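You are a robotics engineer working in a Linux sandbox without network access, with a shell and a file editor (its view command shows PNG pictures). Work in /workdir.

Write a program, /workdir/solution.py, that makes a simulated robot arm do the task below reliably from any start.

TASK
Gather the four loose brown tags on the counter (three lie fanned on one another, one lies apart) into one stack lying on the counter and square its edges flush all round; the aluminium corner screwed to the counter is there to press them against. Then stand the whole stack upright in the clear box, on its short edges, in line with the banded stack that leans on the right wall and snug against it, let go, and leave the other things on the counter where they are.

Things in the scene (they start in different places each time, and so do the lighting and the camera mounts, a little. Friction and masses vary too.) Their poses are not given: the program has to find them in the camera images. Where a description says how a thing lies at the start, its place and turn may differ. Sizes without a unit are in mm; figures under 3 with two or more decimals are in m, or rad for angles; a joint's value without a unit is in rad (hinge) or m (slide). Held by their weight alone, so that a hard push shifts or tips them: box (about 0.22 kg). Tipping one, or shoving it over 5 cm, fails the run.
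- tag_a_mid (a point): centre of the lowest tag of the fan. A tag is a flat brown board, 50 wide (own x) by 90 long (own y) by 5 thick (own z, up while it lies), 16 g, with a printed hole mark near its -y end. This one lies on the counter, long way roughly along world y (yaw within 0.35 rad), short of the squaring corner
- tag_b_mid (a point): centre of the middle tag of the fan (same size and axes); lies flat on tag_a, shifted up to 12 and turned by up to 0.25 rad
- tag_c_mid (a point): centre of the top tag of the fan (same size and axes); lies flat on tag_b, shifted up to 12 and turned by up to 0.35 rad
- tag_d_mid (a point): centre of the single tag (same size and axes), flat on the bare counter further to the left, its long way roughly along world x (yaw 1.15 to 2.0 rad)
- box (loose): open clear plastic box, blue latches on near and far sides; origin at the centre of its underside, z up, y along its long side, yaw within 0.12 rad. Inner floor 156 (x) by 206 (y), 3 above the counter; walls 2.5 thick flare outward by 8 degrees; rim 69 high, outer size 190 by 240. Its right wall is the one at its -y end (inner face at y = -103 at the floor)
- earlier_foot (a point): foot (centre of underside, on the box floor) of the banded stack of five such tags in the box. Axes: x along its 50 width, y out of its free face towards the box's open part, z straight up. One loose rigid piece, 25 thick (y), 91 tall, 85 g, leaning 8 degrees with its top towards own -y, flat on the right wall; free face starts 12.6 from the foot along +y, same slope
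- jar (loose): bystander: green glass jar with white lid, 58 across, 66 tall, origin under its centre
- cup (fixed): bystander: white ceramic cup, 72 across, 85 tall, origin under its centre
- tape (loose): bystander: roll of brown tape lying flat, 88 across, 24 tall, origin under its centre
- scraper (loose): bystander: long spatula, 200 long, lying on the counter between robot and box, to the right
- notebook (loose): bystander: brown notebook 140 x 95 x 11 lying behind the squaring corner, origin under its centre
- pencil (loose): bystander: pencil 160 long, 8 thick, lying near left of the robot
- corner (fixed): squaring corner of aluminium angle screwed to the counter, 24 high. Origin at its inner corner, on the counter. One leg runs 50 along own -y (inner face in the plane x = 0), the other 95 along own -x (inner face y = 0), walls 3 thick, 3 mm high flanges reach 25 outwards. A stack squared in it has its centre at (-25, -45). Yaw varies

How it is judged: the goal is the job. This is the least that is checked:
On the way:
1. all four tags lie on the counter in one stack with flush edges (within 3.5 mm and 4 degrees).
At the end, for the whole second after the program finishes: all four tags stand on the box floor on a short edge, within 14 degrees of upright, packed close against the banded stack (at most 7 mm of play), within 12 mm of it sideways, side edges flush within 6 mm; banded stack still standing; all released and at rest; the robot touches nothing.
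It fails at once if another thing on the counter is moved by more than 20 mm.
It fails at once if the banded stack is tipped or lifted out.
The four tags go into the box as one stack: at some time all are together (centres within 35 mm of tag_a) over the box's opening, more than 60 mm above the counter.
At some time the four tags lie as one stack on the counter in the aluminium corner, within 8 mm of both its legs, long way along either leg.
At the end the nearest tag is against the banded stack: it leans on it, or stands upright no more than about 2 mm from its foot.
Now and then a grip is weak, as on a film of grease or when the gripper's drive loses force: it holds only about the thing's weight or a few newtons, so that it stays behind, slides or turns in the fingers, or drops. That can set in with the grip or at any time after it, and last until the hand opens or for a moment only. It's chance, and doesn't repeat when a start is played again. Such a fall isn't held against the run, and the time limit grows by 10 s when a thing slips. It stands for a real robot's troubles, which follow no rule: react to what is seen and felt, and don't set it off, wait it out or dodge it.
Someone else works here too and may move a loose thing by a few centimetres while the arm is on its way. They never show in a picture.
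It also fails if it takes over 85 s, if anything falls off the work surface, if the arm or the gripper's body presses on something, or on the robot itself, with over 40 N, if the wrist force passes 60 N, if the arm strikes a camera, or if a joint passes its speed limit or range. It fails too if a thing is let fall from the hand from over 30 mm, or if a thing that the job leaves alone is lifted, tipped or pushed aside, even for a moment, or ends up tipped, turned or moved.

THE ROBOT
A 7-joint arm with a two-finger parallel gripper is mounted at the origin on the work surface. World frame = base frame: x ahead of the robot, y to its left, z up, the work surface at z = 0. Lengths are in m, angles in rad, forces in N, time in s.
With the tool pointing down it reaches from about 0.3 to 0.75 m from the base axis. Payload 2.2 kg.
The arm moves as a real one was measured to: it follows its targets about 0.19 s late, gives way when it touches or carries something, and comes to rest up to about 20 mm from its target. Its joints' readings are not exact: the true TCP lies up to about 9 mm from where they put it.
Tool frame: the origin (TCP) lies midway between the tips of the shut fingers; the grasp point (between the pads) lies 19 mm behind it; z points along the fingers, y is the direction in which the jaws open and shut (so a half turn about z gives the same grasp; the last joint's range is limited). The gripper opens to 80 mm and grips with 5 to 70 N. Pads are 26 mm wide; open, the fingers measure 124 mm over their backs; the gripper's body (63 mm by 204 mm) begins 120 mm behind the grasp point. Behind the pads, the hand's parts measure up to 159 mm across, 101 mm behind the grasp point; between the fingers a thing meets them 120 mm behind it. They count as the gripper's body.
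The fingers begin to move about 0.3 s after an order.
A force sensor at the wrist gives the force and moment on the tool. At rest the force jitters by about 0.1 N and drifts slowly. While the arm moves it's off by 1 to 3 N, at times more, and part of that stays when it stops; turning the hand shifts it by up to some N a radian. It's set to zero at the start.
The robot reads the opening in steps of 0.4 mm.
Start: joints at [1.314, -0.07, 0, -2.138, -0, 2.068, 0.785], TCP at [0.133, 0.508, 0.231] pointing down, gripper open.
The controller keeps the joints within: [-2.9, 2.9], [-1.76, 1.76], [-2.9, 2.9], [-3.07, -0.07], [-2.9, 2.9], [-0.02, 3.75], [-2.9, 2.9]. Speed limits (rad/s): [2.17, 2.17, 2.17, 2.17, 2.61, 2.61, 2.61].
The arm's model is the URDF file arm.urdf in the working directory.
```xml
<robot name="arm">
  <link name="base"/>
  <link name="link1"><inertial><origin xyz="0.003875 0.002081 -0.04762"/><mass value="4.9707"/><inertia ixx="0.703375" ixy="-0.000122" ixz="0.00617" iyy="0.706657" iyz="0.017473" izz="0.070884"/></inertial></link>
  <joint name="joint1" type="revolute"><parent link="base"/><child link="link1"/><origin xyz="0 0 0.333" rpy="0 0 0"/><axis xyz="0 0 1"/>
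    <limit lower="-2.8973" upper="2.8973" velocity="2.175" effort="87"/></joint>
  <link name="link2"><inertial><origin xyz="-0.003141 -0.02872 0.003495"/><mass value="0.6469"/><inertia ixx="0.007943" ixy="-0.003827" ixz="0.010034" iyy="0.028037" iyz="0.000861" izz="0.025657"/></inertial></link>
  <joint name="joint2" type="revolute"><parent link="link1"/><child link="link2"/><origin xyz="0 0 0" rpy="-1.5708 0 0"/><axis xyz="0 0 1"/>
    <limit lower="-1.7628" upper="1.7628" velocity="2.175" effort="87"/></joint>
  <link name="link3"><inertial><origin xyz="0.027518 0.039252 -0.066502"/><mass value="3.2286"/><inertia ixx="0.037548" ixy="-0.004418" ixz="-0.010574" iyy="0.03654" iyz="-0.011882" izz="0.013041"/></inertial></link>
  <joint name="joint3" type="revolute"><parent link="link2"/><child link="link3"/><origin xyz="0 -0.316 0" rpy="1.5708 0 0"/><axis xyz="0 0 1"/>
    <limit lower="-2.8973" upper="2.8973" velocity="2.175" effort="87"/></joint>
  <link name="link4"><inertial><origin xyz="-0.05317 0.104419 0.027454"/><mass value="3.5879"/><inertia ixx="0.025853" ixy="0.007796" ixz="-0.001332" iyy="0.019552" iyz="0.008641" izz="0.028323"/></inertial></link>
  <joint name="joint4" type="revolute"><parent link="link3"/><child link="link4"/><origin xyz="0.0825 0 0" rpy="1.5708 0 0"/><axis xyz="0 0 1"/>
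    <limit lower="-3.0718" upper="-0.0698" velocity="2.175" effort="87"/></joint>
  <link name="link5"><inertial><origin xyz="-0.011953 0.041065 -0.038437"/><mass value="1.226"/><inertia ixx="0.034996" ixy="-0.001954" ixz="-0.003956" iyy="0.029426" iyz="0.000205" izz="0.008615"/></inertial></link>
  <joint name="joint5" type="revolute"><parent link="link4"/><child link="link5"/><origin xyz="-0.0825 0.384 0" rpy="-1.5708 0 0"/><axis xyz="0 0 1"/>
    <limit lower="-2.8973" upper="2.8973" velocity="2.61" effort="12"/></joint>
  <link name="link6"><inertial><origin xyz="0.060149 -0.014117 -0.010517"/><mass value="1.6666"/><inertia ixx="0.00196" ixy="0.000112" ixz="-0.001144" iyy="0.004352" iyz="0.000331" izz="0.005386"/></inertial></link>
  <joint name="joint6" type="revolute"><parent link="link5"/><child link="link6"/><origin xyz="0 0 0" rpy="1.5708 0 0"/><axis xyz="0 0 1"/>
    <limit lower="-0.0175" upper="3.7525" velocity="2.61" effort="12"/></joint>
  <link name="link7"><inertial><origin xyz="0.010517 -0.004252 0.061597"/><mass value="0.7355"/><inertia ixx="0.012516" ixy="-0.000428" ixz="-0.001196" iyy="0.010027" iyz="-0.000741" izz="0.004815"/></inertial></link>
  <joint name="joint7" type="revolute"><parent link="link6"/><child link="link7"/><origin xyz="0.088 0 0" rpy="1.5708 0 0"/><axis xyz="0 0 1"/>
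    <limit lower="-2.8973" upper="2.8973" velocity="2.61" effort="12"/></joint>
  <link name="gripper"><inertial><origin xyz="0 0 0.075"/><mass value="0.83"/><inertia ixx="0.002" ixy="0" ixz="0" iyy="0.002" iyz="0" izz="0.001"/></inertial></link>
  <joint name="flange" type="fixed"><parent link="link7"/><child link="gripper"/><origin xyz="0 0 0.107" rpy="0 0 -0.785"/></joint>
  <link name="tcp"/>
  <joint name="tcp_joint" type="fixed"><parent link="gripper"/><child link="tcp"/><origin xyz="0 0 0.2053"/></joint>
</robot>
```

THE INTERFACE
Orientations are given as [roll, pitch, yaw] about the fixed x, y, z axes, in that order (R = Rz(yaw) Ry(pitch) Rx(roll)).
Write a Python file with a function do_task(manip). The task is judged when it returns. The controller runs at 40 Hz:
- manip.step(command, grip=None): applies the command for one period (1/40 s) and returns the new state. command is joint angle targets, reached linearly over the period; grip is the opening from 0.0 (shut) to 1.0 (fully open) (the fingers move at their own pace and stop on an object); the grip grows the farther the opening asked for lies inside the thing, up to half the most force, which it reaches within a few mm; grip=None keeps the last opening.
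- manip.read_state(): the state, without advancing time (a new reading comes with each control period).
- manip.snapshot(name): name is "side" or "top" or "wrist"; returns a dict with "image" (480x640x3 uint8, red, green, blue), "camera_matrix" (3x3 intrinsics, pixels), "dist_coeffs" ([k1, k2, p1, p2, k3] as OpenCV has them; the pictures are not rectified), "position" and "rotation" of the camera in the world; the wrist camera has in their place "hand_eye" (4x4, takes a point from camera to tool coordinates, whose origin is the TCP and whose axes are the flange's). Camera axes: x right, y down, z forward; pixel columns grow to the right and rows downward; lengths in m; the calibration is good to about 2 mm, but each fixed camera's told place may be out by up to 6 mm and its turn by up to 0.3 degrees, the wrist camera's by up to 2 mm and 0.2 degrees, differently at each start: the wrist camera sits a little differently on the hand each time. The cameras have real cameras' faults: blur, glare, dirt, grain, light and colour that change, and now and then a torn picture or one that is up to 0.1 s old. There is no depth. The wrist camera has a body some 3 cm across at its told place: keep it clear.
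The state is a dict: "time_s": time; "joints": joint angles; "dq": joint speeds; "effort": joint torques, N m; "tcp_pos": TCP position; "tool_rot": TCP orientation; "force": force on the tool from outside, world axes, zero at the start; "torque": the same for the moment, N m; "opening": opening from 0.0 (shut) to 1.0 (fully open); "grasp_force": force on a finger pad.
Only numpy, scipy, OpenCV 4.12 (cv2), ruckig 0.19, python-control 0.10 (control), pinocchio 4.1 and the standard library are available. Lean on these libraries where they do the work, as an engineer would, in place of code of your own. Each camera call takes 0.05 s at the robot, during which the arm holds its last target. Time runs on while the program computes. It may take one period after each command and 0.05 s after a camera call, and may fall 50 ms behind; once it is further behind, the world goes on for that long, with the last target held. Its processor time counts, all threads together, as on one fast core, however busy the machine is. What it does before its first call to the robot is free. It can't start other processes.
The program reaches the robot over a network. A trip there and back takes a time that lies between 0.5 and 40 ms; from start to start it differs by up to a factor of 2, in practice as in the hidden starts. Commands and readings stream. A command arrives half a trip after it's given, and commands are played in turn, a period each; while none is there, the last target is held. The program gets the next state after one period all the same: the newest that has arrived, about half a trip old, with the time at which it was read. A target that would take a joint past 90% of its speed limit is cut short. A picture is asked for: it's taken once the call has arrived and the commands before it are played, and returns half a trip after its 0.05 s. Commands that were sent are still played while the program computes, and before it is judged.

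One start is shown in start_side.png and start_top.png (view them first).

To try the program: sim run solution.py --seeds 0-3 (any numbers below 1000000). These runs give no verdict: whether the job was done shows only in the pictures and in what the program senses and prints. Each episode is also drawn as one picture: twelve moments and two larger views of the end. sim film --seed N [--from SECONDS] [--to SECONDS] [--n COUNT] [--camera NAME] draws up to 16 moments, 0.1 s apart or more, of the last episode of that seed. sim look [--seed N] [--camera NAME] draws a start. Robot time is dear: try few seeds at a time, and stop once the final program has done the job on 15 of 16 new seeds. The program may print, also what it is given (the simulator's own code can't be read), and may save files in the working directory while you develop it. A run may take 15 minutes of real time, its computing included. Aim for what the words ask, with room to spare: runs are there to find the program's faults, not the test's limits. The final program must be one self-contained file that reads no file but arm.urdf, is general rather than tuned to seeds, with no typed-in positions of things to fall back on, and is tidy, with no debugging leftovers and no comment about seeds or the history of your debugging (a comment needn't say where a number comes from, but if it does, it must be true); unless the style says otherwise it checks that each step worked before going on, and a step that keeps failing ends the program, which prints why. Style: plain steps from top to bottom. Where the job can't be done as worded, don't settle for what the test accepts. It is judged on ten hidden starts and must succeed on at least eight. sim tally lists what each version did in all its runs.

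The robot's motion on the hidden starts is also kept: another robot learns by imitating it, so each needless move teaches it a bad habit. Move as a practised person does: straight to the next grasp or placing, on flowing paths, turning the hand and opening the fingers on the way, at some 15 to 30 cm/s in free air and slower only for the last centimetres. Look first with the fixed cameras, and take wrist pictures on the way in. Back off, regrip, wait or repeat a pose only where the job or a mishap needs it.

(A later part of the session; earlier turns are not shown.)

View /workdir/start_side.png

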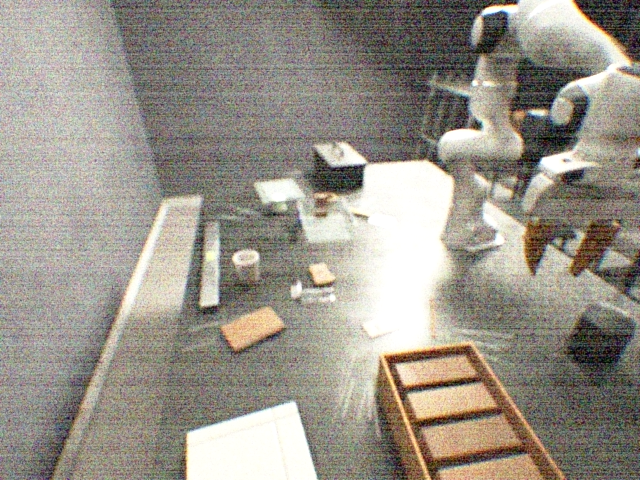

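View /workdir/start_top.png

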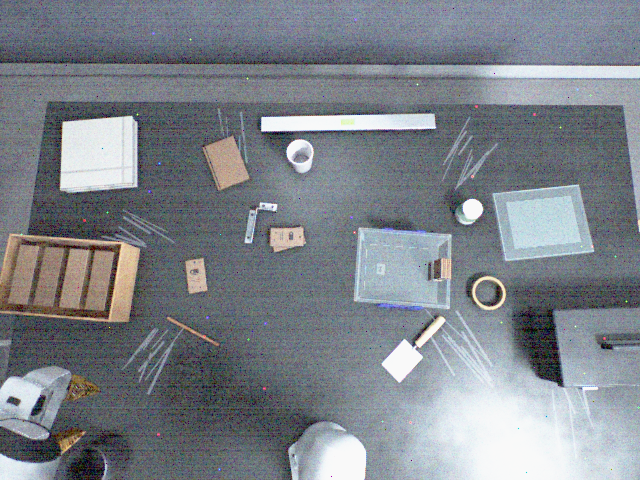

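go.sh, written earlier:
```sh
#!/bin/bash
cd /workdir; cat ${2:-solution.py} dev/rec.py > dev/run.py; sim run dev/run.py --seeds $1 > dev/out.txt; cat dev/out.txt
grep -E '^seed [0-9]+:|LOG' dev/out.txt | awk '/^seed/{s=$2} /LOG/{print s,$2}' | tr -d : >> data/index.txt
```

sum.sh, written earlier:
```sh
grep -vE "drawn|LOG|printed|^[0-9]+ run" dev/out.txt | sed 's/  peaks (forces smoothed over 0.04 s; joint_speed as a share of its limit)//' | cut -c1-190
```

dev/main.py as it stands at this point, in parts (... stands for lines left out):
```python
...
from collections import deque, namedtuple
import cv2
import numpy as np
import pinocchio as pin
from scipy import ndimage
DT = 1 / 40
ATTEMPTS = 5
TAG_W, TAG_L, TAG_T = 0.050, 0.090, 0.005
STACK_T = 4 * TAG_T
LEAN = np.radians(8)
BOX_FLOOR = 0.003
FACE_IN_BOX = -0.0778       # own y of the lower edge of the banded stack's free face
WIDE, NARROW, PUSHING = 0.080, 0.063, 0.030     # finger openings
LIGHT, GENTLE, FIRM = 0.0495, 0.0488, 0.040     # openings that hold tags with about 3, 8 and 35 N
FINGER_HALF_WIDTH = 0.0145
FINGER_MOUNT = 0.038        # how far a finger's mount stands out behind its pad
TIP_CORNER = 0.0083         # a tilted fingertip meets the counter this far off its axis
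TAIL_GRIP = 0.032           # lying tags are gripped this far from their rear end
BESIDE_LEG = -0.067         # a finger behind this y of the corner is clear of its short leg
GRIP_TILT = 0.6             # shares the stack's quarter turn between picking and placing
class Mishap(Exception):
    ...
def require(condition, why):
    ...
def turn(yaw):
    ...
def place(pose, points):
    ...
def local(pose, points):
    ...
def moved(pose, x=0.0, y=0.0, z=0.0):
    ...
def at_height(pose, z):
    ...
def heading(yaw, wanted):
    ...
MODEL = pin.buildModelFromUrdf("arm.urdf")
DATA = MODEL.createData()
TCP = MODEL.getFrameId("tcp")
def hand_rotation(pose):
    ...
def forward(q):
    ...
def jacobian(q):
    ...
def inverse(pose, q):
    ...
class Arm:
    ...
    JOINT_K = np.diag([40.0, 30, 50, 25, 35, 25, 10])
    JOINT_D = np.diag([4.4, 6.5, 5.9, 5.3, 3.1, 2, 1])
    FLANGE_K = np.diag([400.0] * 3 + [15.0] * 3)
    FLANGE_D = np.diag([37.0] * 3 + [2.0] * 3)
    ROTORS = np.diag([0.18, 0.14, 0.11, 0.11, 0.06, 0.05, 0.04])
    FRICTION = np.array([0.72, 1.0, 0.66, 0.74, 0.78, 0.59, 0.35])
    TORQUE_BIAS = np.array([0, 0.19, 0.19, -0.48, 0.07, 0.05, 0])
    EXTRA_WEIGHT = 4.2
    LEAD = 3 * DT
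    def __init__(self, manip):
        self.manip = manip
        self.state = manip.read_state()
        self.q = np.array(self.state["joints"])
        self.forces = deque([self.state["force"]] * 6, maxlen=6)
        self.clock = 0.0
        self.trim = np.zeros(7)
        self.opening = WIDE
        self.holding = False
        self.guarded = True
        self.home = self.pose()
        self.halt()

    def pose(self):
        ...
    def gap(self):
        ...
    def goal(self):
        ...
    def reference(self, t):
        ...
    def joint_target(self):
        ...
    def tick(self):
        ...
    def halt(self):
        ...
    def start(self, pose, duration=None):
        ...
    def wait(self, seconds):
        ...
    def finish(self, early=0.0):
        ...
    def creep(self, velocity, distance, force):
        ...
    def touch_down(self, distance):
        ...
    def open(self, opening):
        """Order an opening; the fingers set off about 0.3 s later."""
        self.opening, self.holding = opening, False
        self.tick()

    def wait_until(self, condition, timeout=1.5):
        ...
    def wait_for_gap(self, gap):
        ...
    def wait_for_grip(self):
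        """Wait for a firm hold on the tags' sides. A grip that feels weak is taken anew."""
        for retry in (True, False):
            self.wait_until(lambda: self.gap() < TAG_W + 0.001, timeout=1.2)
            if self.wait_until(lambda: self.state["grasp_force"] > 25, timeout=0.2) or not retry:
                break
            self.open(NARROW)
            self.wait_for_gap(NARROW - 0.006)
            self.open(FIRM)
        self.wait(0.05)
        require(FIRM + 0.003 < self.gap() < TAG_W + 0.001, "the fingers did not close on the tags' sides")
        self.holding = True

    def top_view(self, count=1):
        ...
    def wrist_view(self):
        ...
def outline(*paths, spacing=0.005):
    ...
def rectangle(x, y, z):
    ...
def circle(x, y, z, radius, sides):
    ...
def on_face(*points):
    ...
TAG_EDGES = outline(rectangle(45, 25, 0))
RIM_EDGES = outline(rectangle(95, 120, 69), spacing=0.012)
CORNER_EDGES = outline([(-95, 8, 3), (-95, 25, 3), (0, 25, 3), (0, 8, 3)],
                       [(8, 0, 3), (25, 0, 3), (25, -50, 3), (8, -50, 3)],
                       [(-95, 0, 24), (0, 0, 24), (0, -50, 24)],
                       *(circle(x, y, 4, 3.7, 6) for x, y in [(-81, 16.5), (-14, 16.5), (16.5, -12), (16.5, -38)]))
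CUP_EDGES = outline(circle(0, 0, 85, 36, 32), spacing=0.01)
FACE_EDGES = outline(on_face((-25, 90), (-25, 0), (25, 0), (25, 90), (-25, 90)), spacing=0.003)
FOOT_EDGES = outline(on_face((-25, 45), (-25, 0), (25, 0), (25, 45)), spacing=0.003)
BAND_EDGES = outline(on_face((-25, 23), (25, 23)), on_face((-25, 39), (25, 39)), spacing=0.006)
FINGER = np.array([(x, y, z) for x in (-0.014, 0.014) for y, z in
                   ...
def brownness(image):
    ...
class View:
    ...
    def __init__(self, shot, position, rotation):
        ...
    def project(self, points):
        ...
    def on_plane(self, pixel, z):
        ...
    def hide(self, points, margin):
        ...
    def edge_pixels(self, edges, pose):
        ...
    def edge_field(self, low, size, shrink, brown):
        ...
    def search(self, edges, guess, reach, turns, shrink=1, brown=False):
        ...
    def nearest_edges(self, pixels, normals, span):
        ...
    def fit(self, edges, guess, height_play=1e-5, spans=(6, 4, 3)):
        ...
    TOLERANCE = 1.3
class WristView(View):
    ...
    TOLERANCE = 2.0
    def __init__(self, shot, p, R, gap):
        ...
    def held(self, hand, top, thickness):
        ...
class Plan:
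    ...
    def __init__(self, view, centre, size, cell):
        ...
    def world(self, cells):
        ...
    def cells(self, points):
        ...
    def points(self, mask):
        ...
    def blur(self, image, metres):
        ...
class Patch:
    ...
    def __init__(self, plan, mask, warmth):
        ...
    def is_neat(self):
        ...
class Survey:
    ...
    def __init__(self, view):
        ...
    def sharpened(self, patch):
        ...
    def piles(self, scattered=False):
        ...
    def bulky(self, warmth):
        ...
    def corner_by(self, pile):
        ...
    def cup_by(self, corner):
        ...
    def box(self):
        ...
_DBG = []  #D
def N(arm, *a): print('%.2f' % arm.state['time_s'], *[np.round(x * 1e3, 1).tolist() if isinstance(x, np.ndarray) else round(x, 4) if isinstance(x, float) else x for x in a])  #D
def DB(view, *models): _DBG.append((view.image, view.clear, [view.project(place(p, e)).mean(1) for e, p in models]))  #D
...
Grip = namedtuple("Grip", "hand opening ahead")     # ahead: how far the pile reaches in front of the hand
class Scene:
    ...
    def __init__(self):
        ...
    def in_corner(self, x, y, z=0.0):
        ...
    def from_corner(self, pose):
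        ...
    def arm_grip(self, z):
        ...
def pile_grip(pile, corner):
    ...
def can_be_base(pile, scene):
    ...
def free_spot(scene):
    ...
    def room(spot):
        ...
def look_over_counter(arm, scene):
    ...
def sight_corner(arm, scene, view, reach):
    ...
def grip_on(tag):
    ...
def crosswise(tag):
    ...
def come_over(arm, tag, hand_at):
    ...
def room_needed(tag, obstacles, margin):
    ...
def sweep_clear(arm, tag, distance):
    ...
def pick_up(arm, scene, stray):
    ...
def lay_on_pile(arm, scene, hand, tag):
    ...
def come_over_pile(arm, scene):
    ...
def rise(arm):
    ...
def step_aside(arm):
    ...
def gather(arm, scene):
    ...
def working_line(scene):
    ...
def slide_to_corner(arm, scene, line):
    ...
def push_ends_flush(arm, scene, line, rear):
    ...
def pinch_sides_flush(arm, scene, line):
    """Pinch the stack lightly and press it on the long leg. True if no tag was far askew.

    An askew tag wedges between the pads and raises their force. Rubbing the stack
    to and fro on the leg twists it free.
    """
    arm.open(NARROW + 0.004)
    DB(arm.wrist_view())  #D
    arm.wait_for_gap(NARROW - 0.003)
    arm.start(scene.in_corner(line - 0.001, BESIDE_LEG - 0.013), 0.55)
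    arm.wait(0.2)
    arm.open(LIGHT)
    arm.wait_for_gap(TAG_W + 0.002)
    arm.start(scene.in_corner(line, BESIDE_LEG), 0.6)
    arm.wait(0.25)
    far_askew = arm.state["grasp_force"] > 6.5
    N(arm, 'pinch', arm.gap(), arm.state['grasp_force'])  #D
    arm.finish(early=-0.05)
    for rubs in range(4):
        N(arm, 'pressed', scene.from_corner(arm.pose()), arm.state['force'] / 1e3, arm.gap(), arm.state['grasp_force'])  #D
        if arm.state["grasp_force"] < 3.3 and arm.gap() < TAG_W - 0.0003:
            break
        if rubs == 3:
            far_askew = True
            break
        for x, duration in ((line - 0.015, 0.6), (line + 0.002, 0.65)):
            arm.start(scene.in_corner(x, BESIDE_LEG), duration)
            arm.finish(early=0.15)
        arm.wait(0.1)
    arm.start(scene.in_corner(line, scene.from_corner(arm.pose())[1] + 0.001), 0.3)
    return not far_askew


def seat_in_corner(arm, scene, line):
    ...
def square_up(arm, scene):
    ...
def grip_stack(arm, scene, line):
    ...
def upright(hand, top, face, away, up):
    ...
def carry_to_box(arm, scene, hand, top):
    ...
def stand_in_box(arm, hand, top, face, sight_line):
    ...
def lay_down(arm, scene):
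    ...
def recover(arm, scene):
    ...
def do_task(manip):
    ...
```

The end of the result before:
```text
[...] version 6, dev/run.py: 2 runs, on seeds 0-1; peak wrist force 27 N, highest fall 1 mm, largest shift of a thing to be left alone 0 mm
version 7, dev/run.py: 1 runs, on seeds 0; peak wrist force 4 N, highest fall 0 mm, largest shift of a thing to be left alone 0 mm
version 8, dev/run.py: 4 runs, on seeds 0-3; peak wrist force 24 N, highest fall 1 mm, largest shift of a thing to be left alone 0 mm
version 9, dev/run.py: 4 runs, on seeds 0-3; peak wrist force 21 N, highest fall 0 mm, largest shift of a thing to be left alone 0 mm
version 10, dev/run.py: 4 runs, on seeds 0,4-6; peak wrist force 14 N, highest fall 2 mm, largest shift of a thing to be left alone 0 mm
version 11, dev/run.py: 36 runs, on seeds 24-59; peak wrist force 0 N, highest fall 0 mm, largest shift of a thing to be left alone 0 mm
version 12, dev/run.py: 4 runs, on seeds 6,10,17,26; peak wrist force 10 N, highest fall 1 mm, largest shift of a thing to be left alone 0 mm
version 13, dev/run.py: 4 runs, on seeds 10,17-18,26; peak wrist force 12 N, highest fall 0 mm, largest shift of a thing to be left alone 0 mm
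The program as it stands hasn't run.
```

```bash
cd /workdir && cat > dev/e1.py <<'EOF'
exec(open('dev/ed.py').read())
rep('''        self.opening, self.holding = opening, False
        self.tick()
''','''        self.opening, self.holding, self.ordered = opening, False, self.clock
        self.tick()
''')
rep('''        self.opening = WIDE
        self.holding = False
''','''        self.opening, self.ordered = WIDE, 0.0
        self.holding = False
''')
rep('''self.wait_until(lambda: self.gap() < TAG_W + 0.001, timeout=1.2)''','''self.wait_until(lambda: self.gap() < TAG_W + 0.001 and self.clock > self.ordered + 0.4, timeout=1.2)''')
rep('''    arm.start(scene.in_corner(line - 0.001, BESIDE_LEG - 0.013), 0.55)
    arm.wait(0.2)''','''    arm.start(scene.in_corner(line - 0.001, BESIDE_LEG - 0.013, 0.0004), 0.55)
    arm.wait(0.2)''')
rep('''    arm.start(scene.in_corner(line, BESIDE_LEG), 0.6)''','''    arm.start(scene.in_corner(line, BESIDE_LEG, 0.0006), 0.6)''')
rep('''arm.start(scene.in_corner(x, BESIDE_LEG), duration)''','''arm.start(scene.in_corner(x, BESIDE_LEG, 0.0012), duration)''')
rep('''    arm.start(scene.in_corner(line, scene.from_corner(arm.pose())[1] + 0.001), 0.3)
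    return not''','''    arm.start(scene.in_corner(line, scene.from_corner(arm.pose())[1] + 0.001, 0.0006), 0.3)
    return not''')
save()
EOF
python3 dev/e1.py && dev/go.sh 100-105 dev/main.py >/dev/null; bash dev/sum.sh
```

```text
seed 100: ran (23.95 s, 0.07 s of it while the program computed)
: {'wrist_N': 5.66, 'joint_speed': 0.81}
    0.00 survey [452.4, 221.9, 10.0, 1769.7, 0.0] 0.0797 0.0857 line -0.025 [516.0, 407.0, 10.0, 3037.0, True, 0.99] [513.0, 328.8, -0.0, 121.4] [588.9, -240.5, 3.0, -110.5]
    2.33 tag [524.8, 423.8, 9.7, -79.9] 0.9964 top-wrist [8.8, 16.4, 4.7, 24.3]
    3.92 gripped [512.1, 424.8, 5.2, -83.3, -0.2] vis 0.0045 1 0.0464 34.9994 [452.6, 222.0, 10.0, 1789.9, 0.0]
    6.09 held [-0.8, 0.5, 0.3] 0.0027 0.992
    6.09 corner [518.2, 340.8, 7.1, 145.7] 0.9113 [5.1, 12.0, 7.1, 24.3]
    6.88 pile top 0.015
    8.23 floor -0.0007
    8.96 squeezed 0.048 34.643
    9.88 corner [518.7, 339.9, 6.5, 143.2] 0.8797 [5.7, 11.1, 6.5, 21.8]
    12.14 pushed True 0.0002
    13.78 pinch 0.0495 4.6315
    14.25 pressed [-26.7, -67.5, 0.2] [-0.2, -2.0, 0.1] 0.0495 1.6131
    16.03 tilt floor -0.0003
    16.06 stack [-1.0, 1.1, 1.8] -0.0266 0.9116
    16.60 gripped 0.0476 35.039
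    19.35 held [-2.4, 0.6, 0.2] -0.005 0.8735 0.0476 34.9972
    19.35 face [601.8, -234.7, 7.5, -85.0] 0.9802 [12.9, 5.8, 0.0, 3.7]
    20.78 box floor 0.0032
    21.73 let go [0.7, -0.5, 0.3]
    22.53 end [0.6, 0.1, -0.0] 0.0372 0.9921
    The stack stands in the box.
seed 101: ran (66.73 s, 0.6 s of it while the program computed)
: {'wrist_N': 9.86, 'joint_speed': 0.79}
    0.00 survey [553.6, 185.9, 10.0, 1845.1, 0.0] 0.0764 0.0665 line -0.025 [580.0, 406.0, 10.0, -2772.0, True, 0.99] [610.1, 294.3, -0.0, 79.7] [522.6, -249.4, 3.0, 22.2]
    2.58 tag [587.4, 412.2, 9.1, 397.1] 0.998 top-wrist [7.4, 6.6, 4.1, 27.4]
    4.11 gripped [576.1, 406.3, 5.3, 394.5, 0.0] vis 0.0039 1 0.0464 35.0373 [554.3, 185.7, 10.0, 1854.0, 0.0]
    5.96 held [-1.5, 0.6, -0.2] 0.0075 0.9847
    5.96 corner [613.8, 297.1, 7.0, 108.0] 0.9216 [3.7, 2.8, 7.0, 28.4]
    6.79 pile top 0.015
    8.14 floor -0.0002
    8.87 squeezed 0.0483 33.9653
    9.79 corner [614.8, 296.6, 5.3, 101.6] 0.8752 [4.7, 2.3, 5.3, 21.9]
    11.95 pushed True -0.0016
    13.58 pinch 0.0495 6.1757
    14.06 pressed [-27.7, -75.4, 0.0] [-2.1, -8.5, 0.9] 0.0495 5.1362
    15.26 pressed [-24.7, -68.4, 0.4] [-1.2, -1.3, 0.7] 0.0495 1.6495
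    17.09 tilt floor -0.0006
    17.12 stack [-0.5, 1.4, 0.4] -0.0136 0.9553
    17.65 gripped 0.0476 35.091
    20.27 held [-2.6, 1.2, -6.0] -0.0018 0.9613 0.0457 35.0005
    20.27 face [529.0, -249.7, 8.1, 51.3] 0.9953 [6.4, -0.4, 0.0, 7.2]
    20.77 held [-2.5, 1.5, -6.5] 0.0034 0.9565 0.0457 35.0005
    At 20.8 s: the stack has turned in the fingers.
    28.59 survey [427.7, 191.5, -0.0, 1650.5, 0.0] 0.063 0.068 line -0.025 [588.0, 248.0, 10.0, -1519.0, False, 0.96] [610.1, 294.3, -0.0, 79.7] [523.1, -249.4, 3.0, 22.2]
    31.49 tag [595.9, 248.0, 10.3, 1668.6] 0.8007 top-wrist [7.9, 0.3, 5.3, 45.7]
    At 33.2 s: the fingers did not close on the tags' sides.
    36.96 survey [427.7, 191.5, -0.0, 1650.5, 0.0] 0.063 0.068 line -0.025 [578.0, 243.0, 10.0, 1516.0, False, 0.94] [610.1, 294.3, -0.0, 79.7] [523.1, -249.2, 3.0, 21.8]
    39.83 tag [586.8, 246.6, 10.6, 1551.5] 0.9253 top-wrist [8.3, 3.4, 5.6, 35.3]
    At 42.4 s: the fingers did not close on the tags' sides.
    46.09 survey [427.7, 191.5, -0.0, 1650.5, 0.0] 0.063 0.068 line -0.025 [579.0, 243.0, 10.0, -1627.0, False, 0.94] [610.1, 294.3, -0.0, 79.7] [523.1, -249.3, 3.0, 21.5]
    48.98 tag [587.0, 246.6, 11.6, 1556.9] 0.9434 top-wrist [8.4, 3.1, 6.6, 41.8]
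    At 52.0 s: the fingers did not close on the tags' sides.
    55.75 survey [433.7, 116.7, -0.0, 1650.5, 0.0] 0.063 0.068 line -0.025 [575.0, 243.0, 10.0, -1602.0, False, 0.94] [610.1, 294.3, -0.0, 79.7] [523.3, -249.3, 3.0, 21.6]
    58.62 tag [583.8, 246.6, 11.5, 1573.0] 0.961 top-wrist [8.4, 3.3, 6.5, 33.6]
    At 61.6 s: the fingers did not close on the tags' sides.
    Gave up after 5 attempts.
seed 102: ran (27.54 s, 0.14 s of it while the program computed)
: {'wrist_N': 5.92, 'joint_speed': 0.83}; upsets: ['tag_d was moved 26 mm at 1.4 s']
    0.00 survey [579.1, 75.7, 10.0, 1588.8, 0.0] 0.08 0.0836 line -0.033 [519.0, 434.0, 10.0, 2671.0, True, 0.99] [653.4, 165.7, 0.0, -83.0] [478.2, -307.9, 3.0, -46.5]
    2.34 tag [499.0, 442.8, 6.3, -444.3] 0.988 top-wrist [-20.0, 8.3, 1.3, 25.9]
    2.83 tag [498.5, 443.7, 7.2, -444.0] 0.9859 top-wrist [-0.6, 0.9, 1.0, 0.3]
    4.40 gripped [487.2, 448.7, 5.4, -445.7, -0.4] vis 0.0018 1 0.0464 34.9987 [579.2, 75.7, 10.0, 1589.6, 0.0]
    6.75 held [-1.5, 0.7, -3.4] 0.0042 0.9561
    6.75 corner [652.7, 163.5, 2.3, -63.8] 0.9351 [-0.7, -2.3, 2.3, 19.1]
    7.68 pile top 0.0155
    9.08 floor -0.0004
    9.81 squeezed 0.0487 33.4811
    10.73 corner [651.5, 163.6, 3.4, -65.1] 0.8726 [-1.9, -2.1, 3.4, 17.8]
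    13.09 pushed True 0.0013
    14.73 pinch 0.0495 1.5058
    15.21 pressed [-34.1, -68.0, 0.3] [-1.1, -1.8, -0.0] 0.0495 1.5677
    19.77 tilt floor -0.0023
    19.79 stack [-3.2, 2.8, -2.4] -0.0142 0.9802
    20.32 gripped 0.0468 35.1105
    22.75 held [-3.0, 1.2, -2.5] 0.0124 0.8027 0.0468 34.9729
    22.75 face [476.4, -310.4, 8.0, -12.5] 0.9572 [-1.8, -2.5, -0.0, 16.2]
    24.31 box floor -0.0019
    25.26 let go [-0.5, -0.5, 1.1]
    26.06 end [0.4, 1.2, -0.0] 0.0455 0.9356
    The stack stands in the box.
seed 103: ran (25.18 s, 0.07 s of it while the program computed)
: {'wrist_N': 11.27, 'joint_speed': 0.8}; upsets: ['tag_d was moved 18 mm at 1.4 s']
    0.00 survey [458.5, 34.4, 10.0, 1618.6, 0.0] 0.0714 0.0764 line -0.025 [463.0, 300.0, 10.0, 2392.0, True, 1.0] [528.8, 149.7, 0.0, 6.9] [640.6, -254.1, 3.0, 85.2]
    2.31 tag [471.3, 278.4, 6.9, -720.4] 0.9979 top-wrist [7.8, -21.9, 1.9, 29.0]
    2.80 tag [470.8, 277.6, 10.1, -723.3] 0.9964 top-wrist [-0.5, -0.8, 3.1, -2.8]
    4.47 gripped [460.9, 286.1, 4.2, -725.3, -0.4] vis 0.0059 1 0.0464 35.0116 [458.9, 34.6, 10.0, 1637.4, 0.0]
    7.04 held [-1.0, -5.7, 0.1] -0.0064 0.7081
    7.04 corner [532.5, 140.4, 5.6, 29.1] 0.9591 [3.7, -9.3, 5.6, 22.2]
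    7.78 pile top 0.0159
    9.03 floor -0.0002
    9.66 squeezed 0.0487 34.1922
    10.58 corner [534.0, 139.9, 3.4, 20.9] 0.7581 [5.2, -9.8, 3.4, 14.0]
    12.69 pushed True -0.0015
    14.33 pinch 0.0495 6.225
    14.81 pressed [-27.0, -76.2, 0.1] [-2.9, -10.5, 2.3] 0.0495 6.3206
    16.01 pressed [-27.0, -68.7, 0.8] [-1.2, -3.1, -0.7] 0.0495 2.0597
    17.77 tilt floor -0.0005
    17.79 stack [-2.3, 2.0, -1.0] -0.0098 0.9723
    18.32 gripped 0.0476 35.1575
    20.68 held [-2.8, 0.9, 2.1] 0.0147 0.7863 0.0476 34.9729
    20.68 face [651.2, -267.3, 7.0, 117.4] 0.974 [10.7, -13.2, 0.0, 18.2]
    22.02 box floor 0.0049
    22.97 let go [0.3, -0.4, 0.8]
    23.77 end [1.0, -1.2, 0.0] 0.0358 0.9922
    The stack stands in the box.
seed 104: ran (24.97 s, 0.12 s of it while the program computed)
: {'wrist_N': 7.21, 'joint_speed': 0.84}
    0.00 survey [451.5, 111.7, 10.0, 1460.4, 0.0] 0.0723 0.0683 line -0.025 [570.0, 387.0, 10.0, 2667.0, True, 0.98] [531.5, 204.4, -0.0, -97.2] [540.5, -215.7, 3.0, -86.6]
    2.53 tag [585.2, 393.1, 10.4, -448.1] 0.996 top-wrist [15.2, 6.0, 5.4, 26.9]
    4.13 gripped [574.0, 398.1, 5.6, -452.3, -0.6] vis 0.0048 1 0.0464 34.9987 [451.3, 111.6, 10.0, 1456.2, 0.0]
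    6.33 held [-1.3, 0.7, 0.1] 0.0038 0.9868
    6.33 corner [541.3, 205.9, 6.3, -72.7] 0.9287 [9.7, 1.5, 6.3, 24.5]
    7.17 pile top 0.0146
    8.49 floor -0.0015
    9.14 squeezed 0.0483 34.2851
    10.07 corner [541.9, 204.7, 4.5, -76.9] 0.8583 [10.4, 0.2, 4.5, 20.3]
    12.28 pushed True 0.0001
    13.92 pinch 0.0495 2.8658
    14.39 pressed [-26.6, -74.2, 0.1] [-1.0, -6.5, 0.9] 0.0495 4.0162
    15.59 pressed [-27.9, -70.4, 0.3] [-2.1, -2.7, 0.1] 0.0495 3.1545
    17.38 tilt floor -0.0004
    17.40 stack [-1.4, 3.2, 1.7] -0.0276 0.7857
    17.93 gripped 0.0476 35.063
    20.28 held [-3.0, 2.8, -0.2] -0.0025 0.8417 0.0476 34.7695
    20.28 face [549.6, -219.6, 7.1, -61.2] 0.997 [9.1, -3.9, 0.0, 5.1]
    21.75 box floor 0.0024
    22.70 let go [0.2, -0.5, 0.4]
    23.50 end [0.7, 1.3, 0.0] 0.0349 0.988
    The stack stands in the box.
seed 105: ran (24.94 s, 0.06 s of it while the program computed)
: {'wrist_N': 7.86, 'joint_speed': 0.69}; upsets: ['tag_d was moved 29 mm at 1.4 s']
    0.00 survey [557.6, 44.9, 10.0, 1542.3, 0.0] 0.0734 0.0699 line -0.025 [428.0, 332.0, 10.0, -2791.0, True, 0.99] [622.3, 153.3, -0.0, 19.4] [589.2, -219.3, 3.0, -3.9]
    2.15 tag [449.9, 348.0, 11.1, 381.1] 0.9978 top-wrist [21.7, 16.4, 6.1, 31.0]
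    2.68 tag [450.5, 347.5, 11.9, 383.2] 0.9976 top-wrist [0.5, -0.5, 0.7, 2.0]
    4.40 gripped [438.4, 342.3, 4.1, 380.9, -0.0] vis 0.0077 1 0.0464 35.0091 [558.0, 44.8, 10.0, 1525.1, 0.0]
    6.50 held [-0.8, -1.1, 1.0] 0.0095 0.9687
    6.50 corner [619.9, 148.0, 6.4, 49.0] 0.8943 [-2.5, -5.3, 6.4, 29.6]
    7.41 pile top 0.0161
    8.63 floor 0.0007
    9.28 squeezed 0.0483 33.6102
    10.21 corner [620.8, 147.6, 4.5, 42.7] 0.8813 [-1.5, -5.8, 4.5, 23.3]
    12.22 pushed True -0.0034
    13.85 pinch 0.0495 5.2415
    14.32 pressed [-27.0, -74.7, 0.2] [-2.0, -7.6, 1.1] 0.0495 4.3372
    15.53 pressed [-27.1, -68.2, 0.4] [-1.6, -2.6, -0.4] 0.0495 1.8094
    17.31 tilt floor -0.0005
    17.33 stack [-0.8, 1.7, 1.8] -0.0072 0.9167
    17.87 gripped 0.0476 35.1779
    20.22 held [-0.5, 1.7, -2.2] 0.0109 0.9774 0.0476 34.9932
    20.22 face [594.7, -226.0, 7.8, 30.8] 0.9978 [5.6, -6.7, 0.0, 11.5]
    21.77 box floor -0.0012
    22.73 let go [-0.3, -0.2, 0.3]
    23.52 end [1.2, 0.5, 0.0] 0.0445 0.9983
    The stack stands in the box.
```

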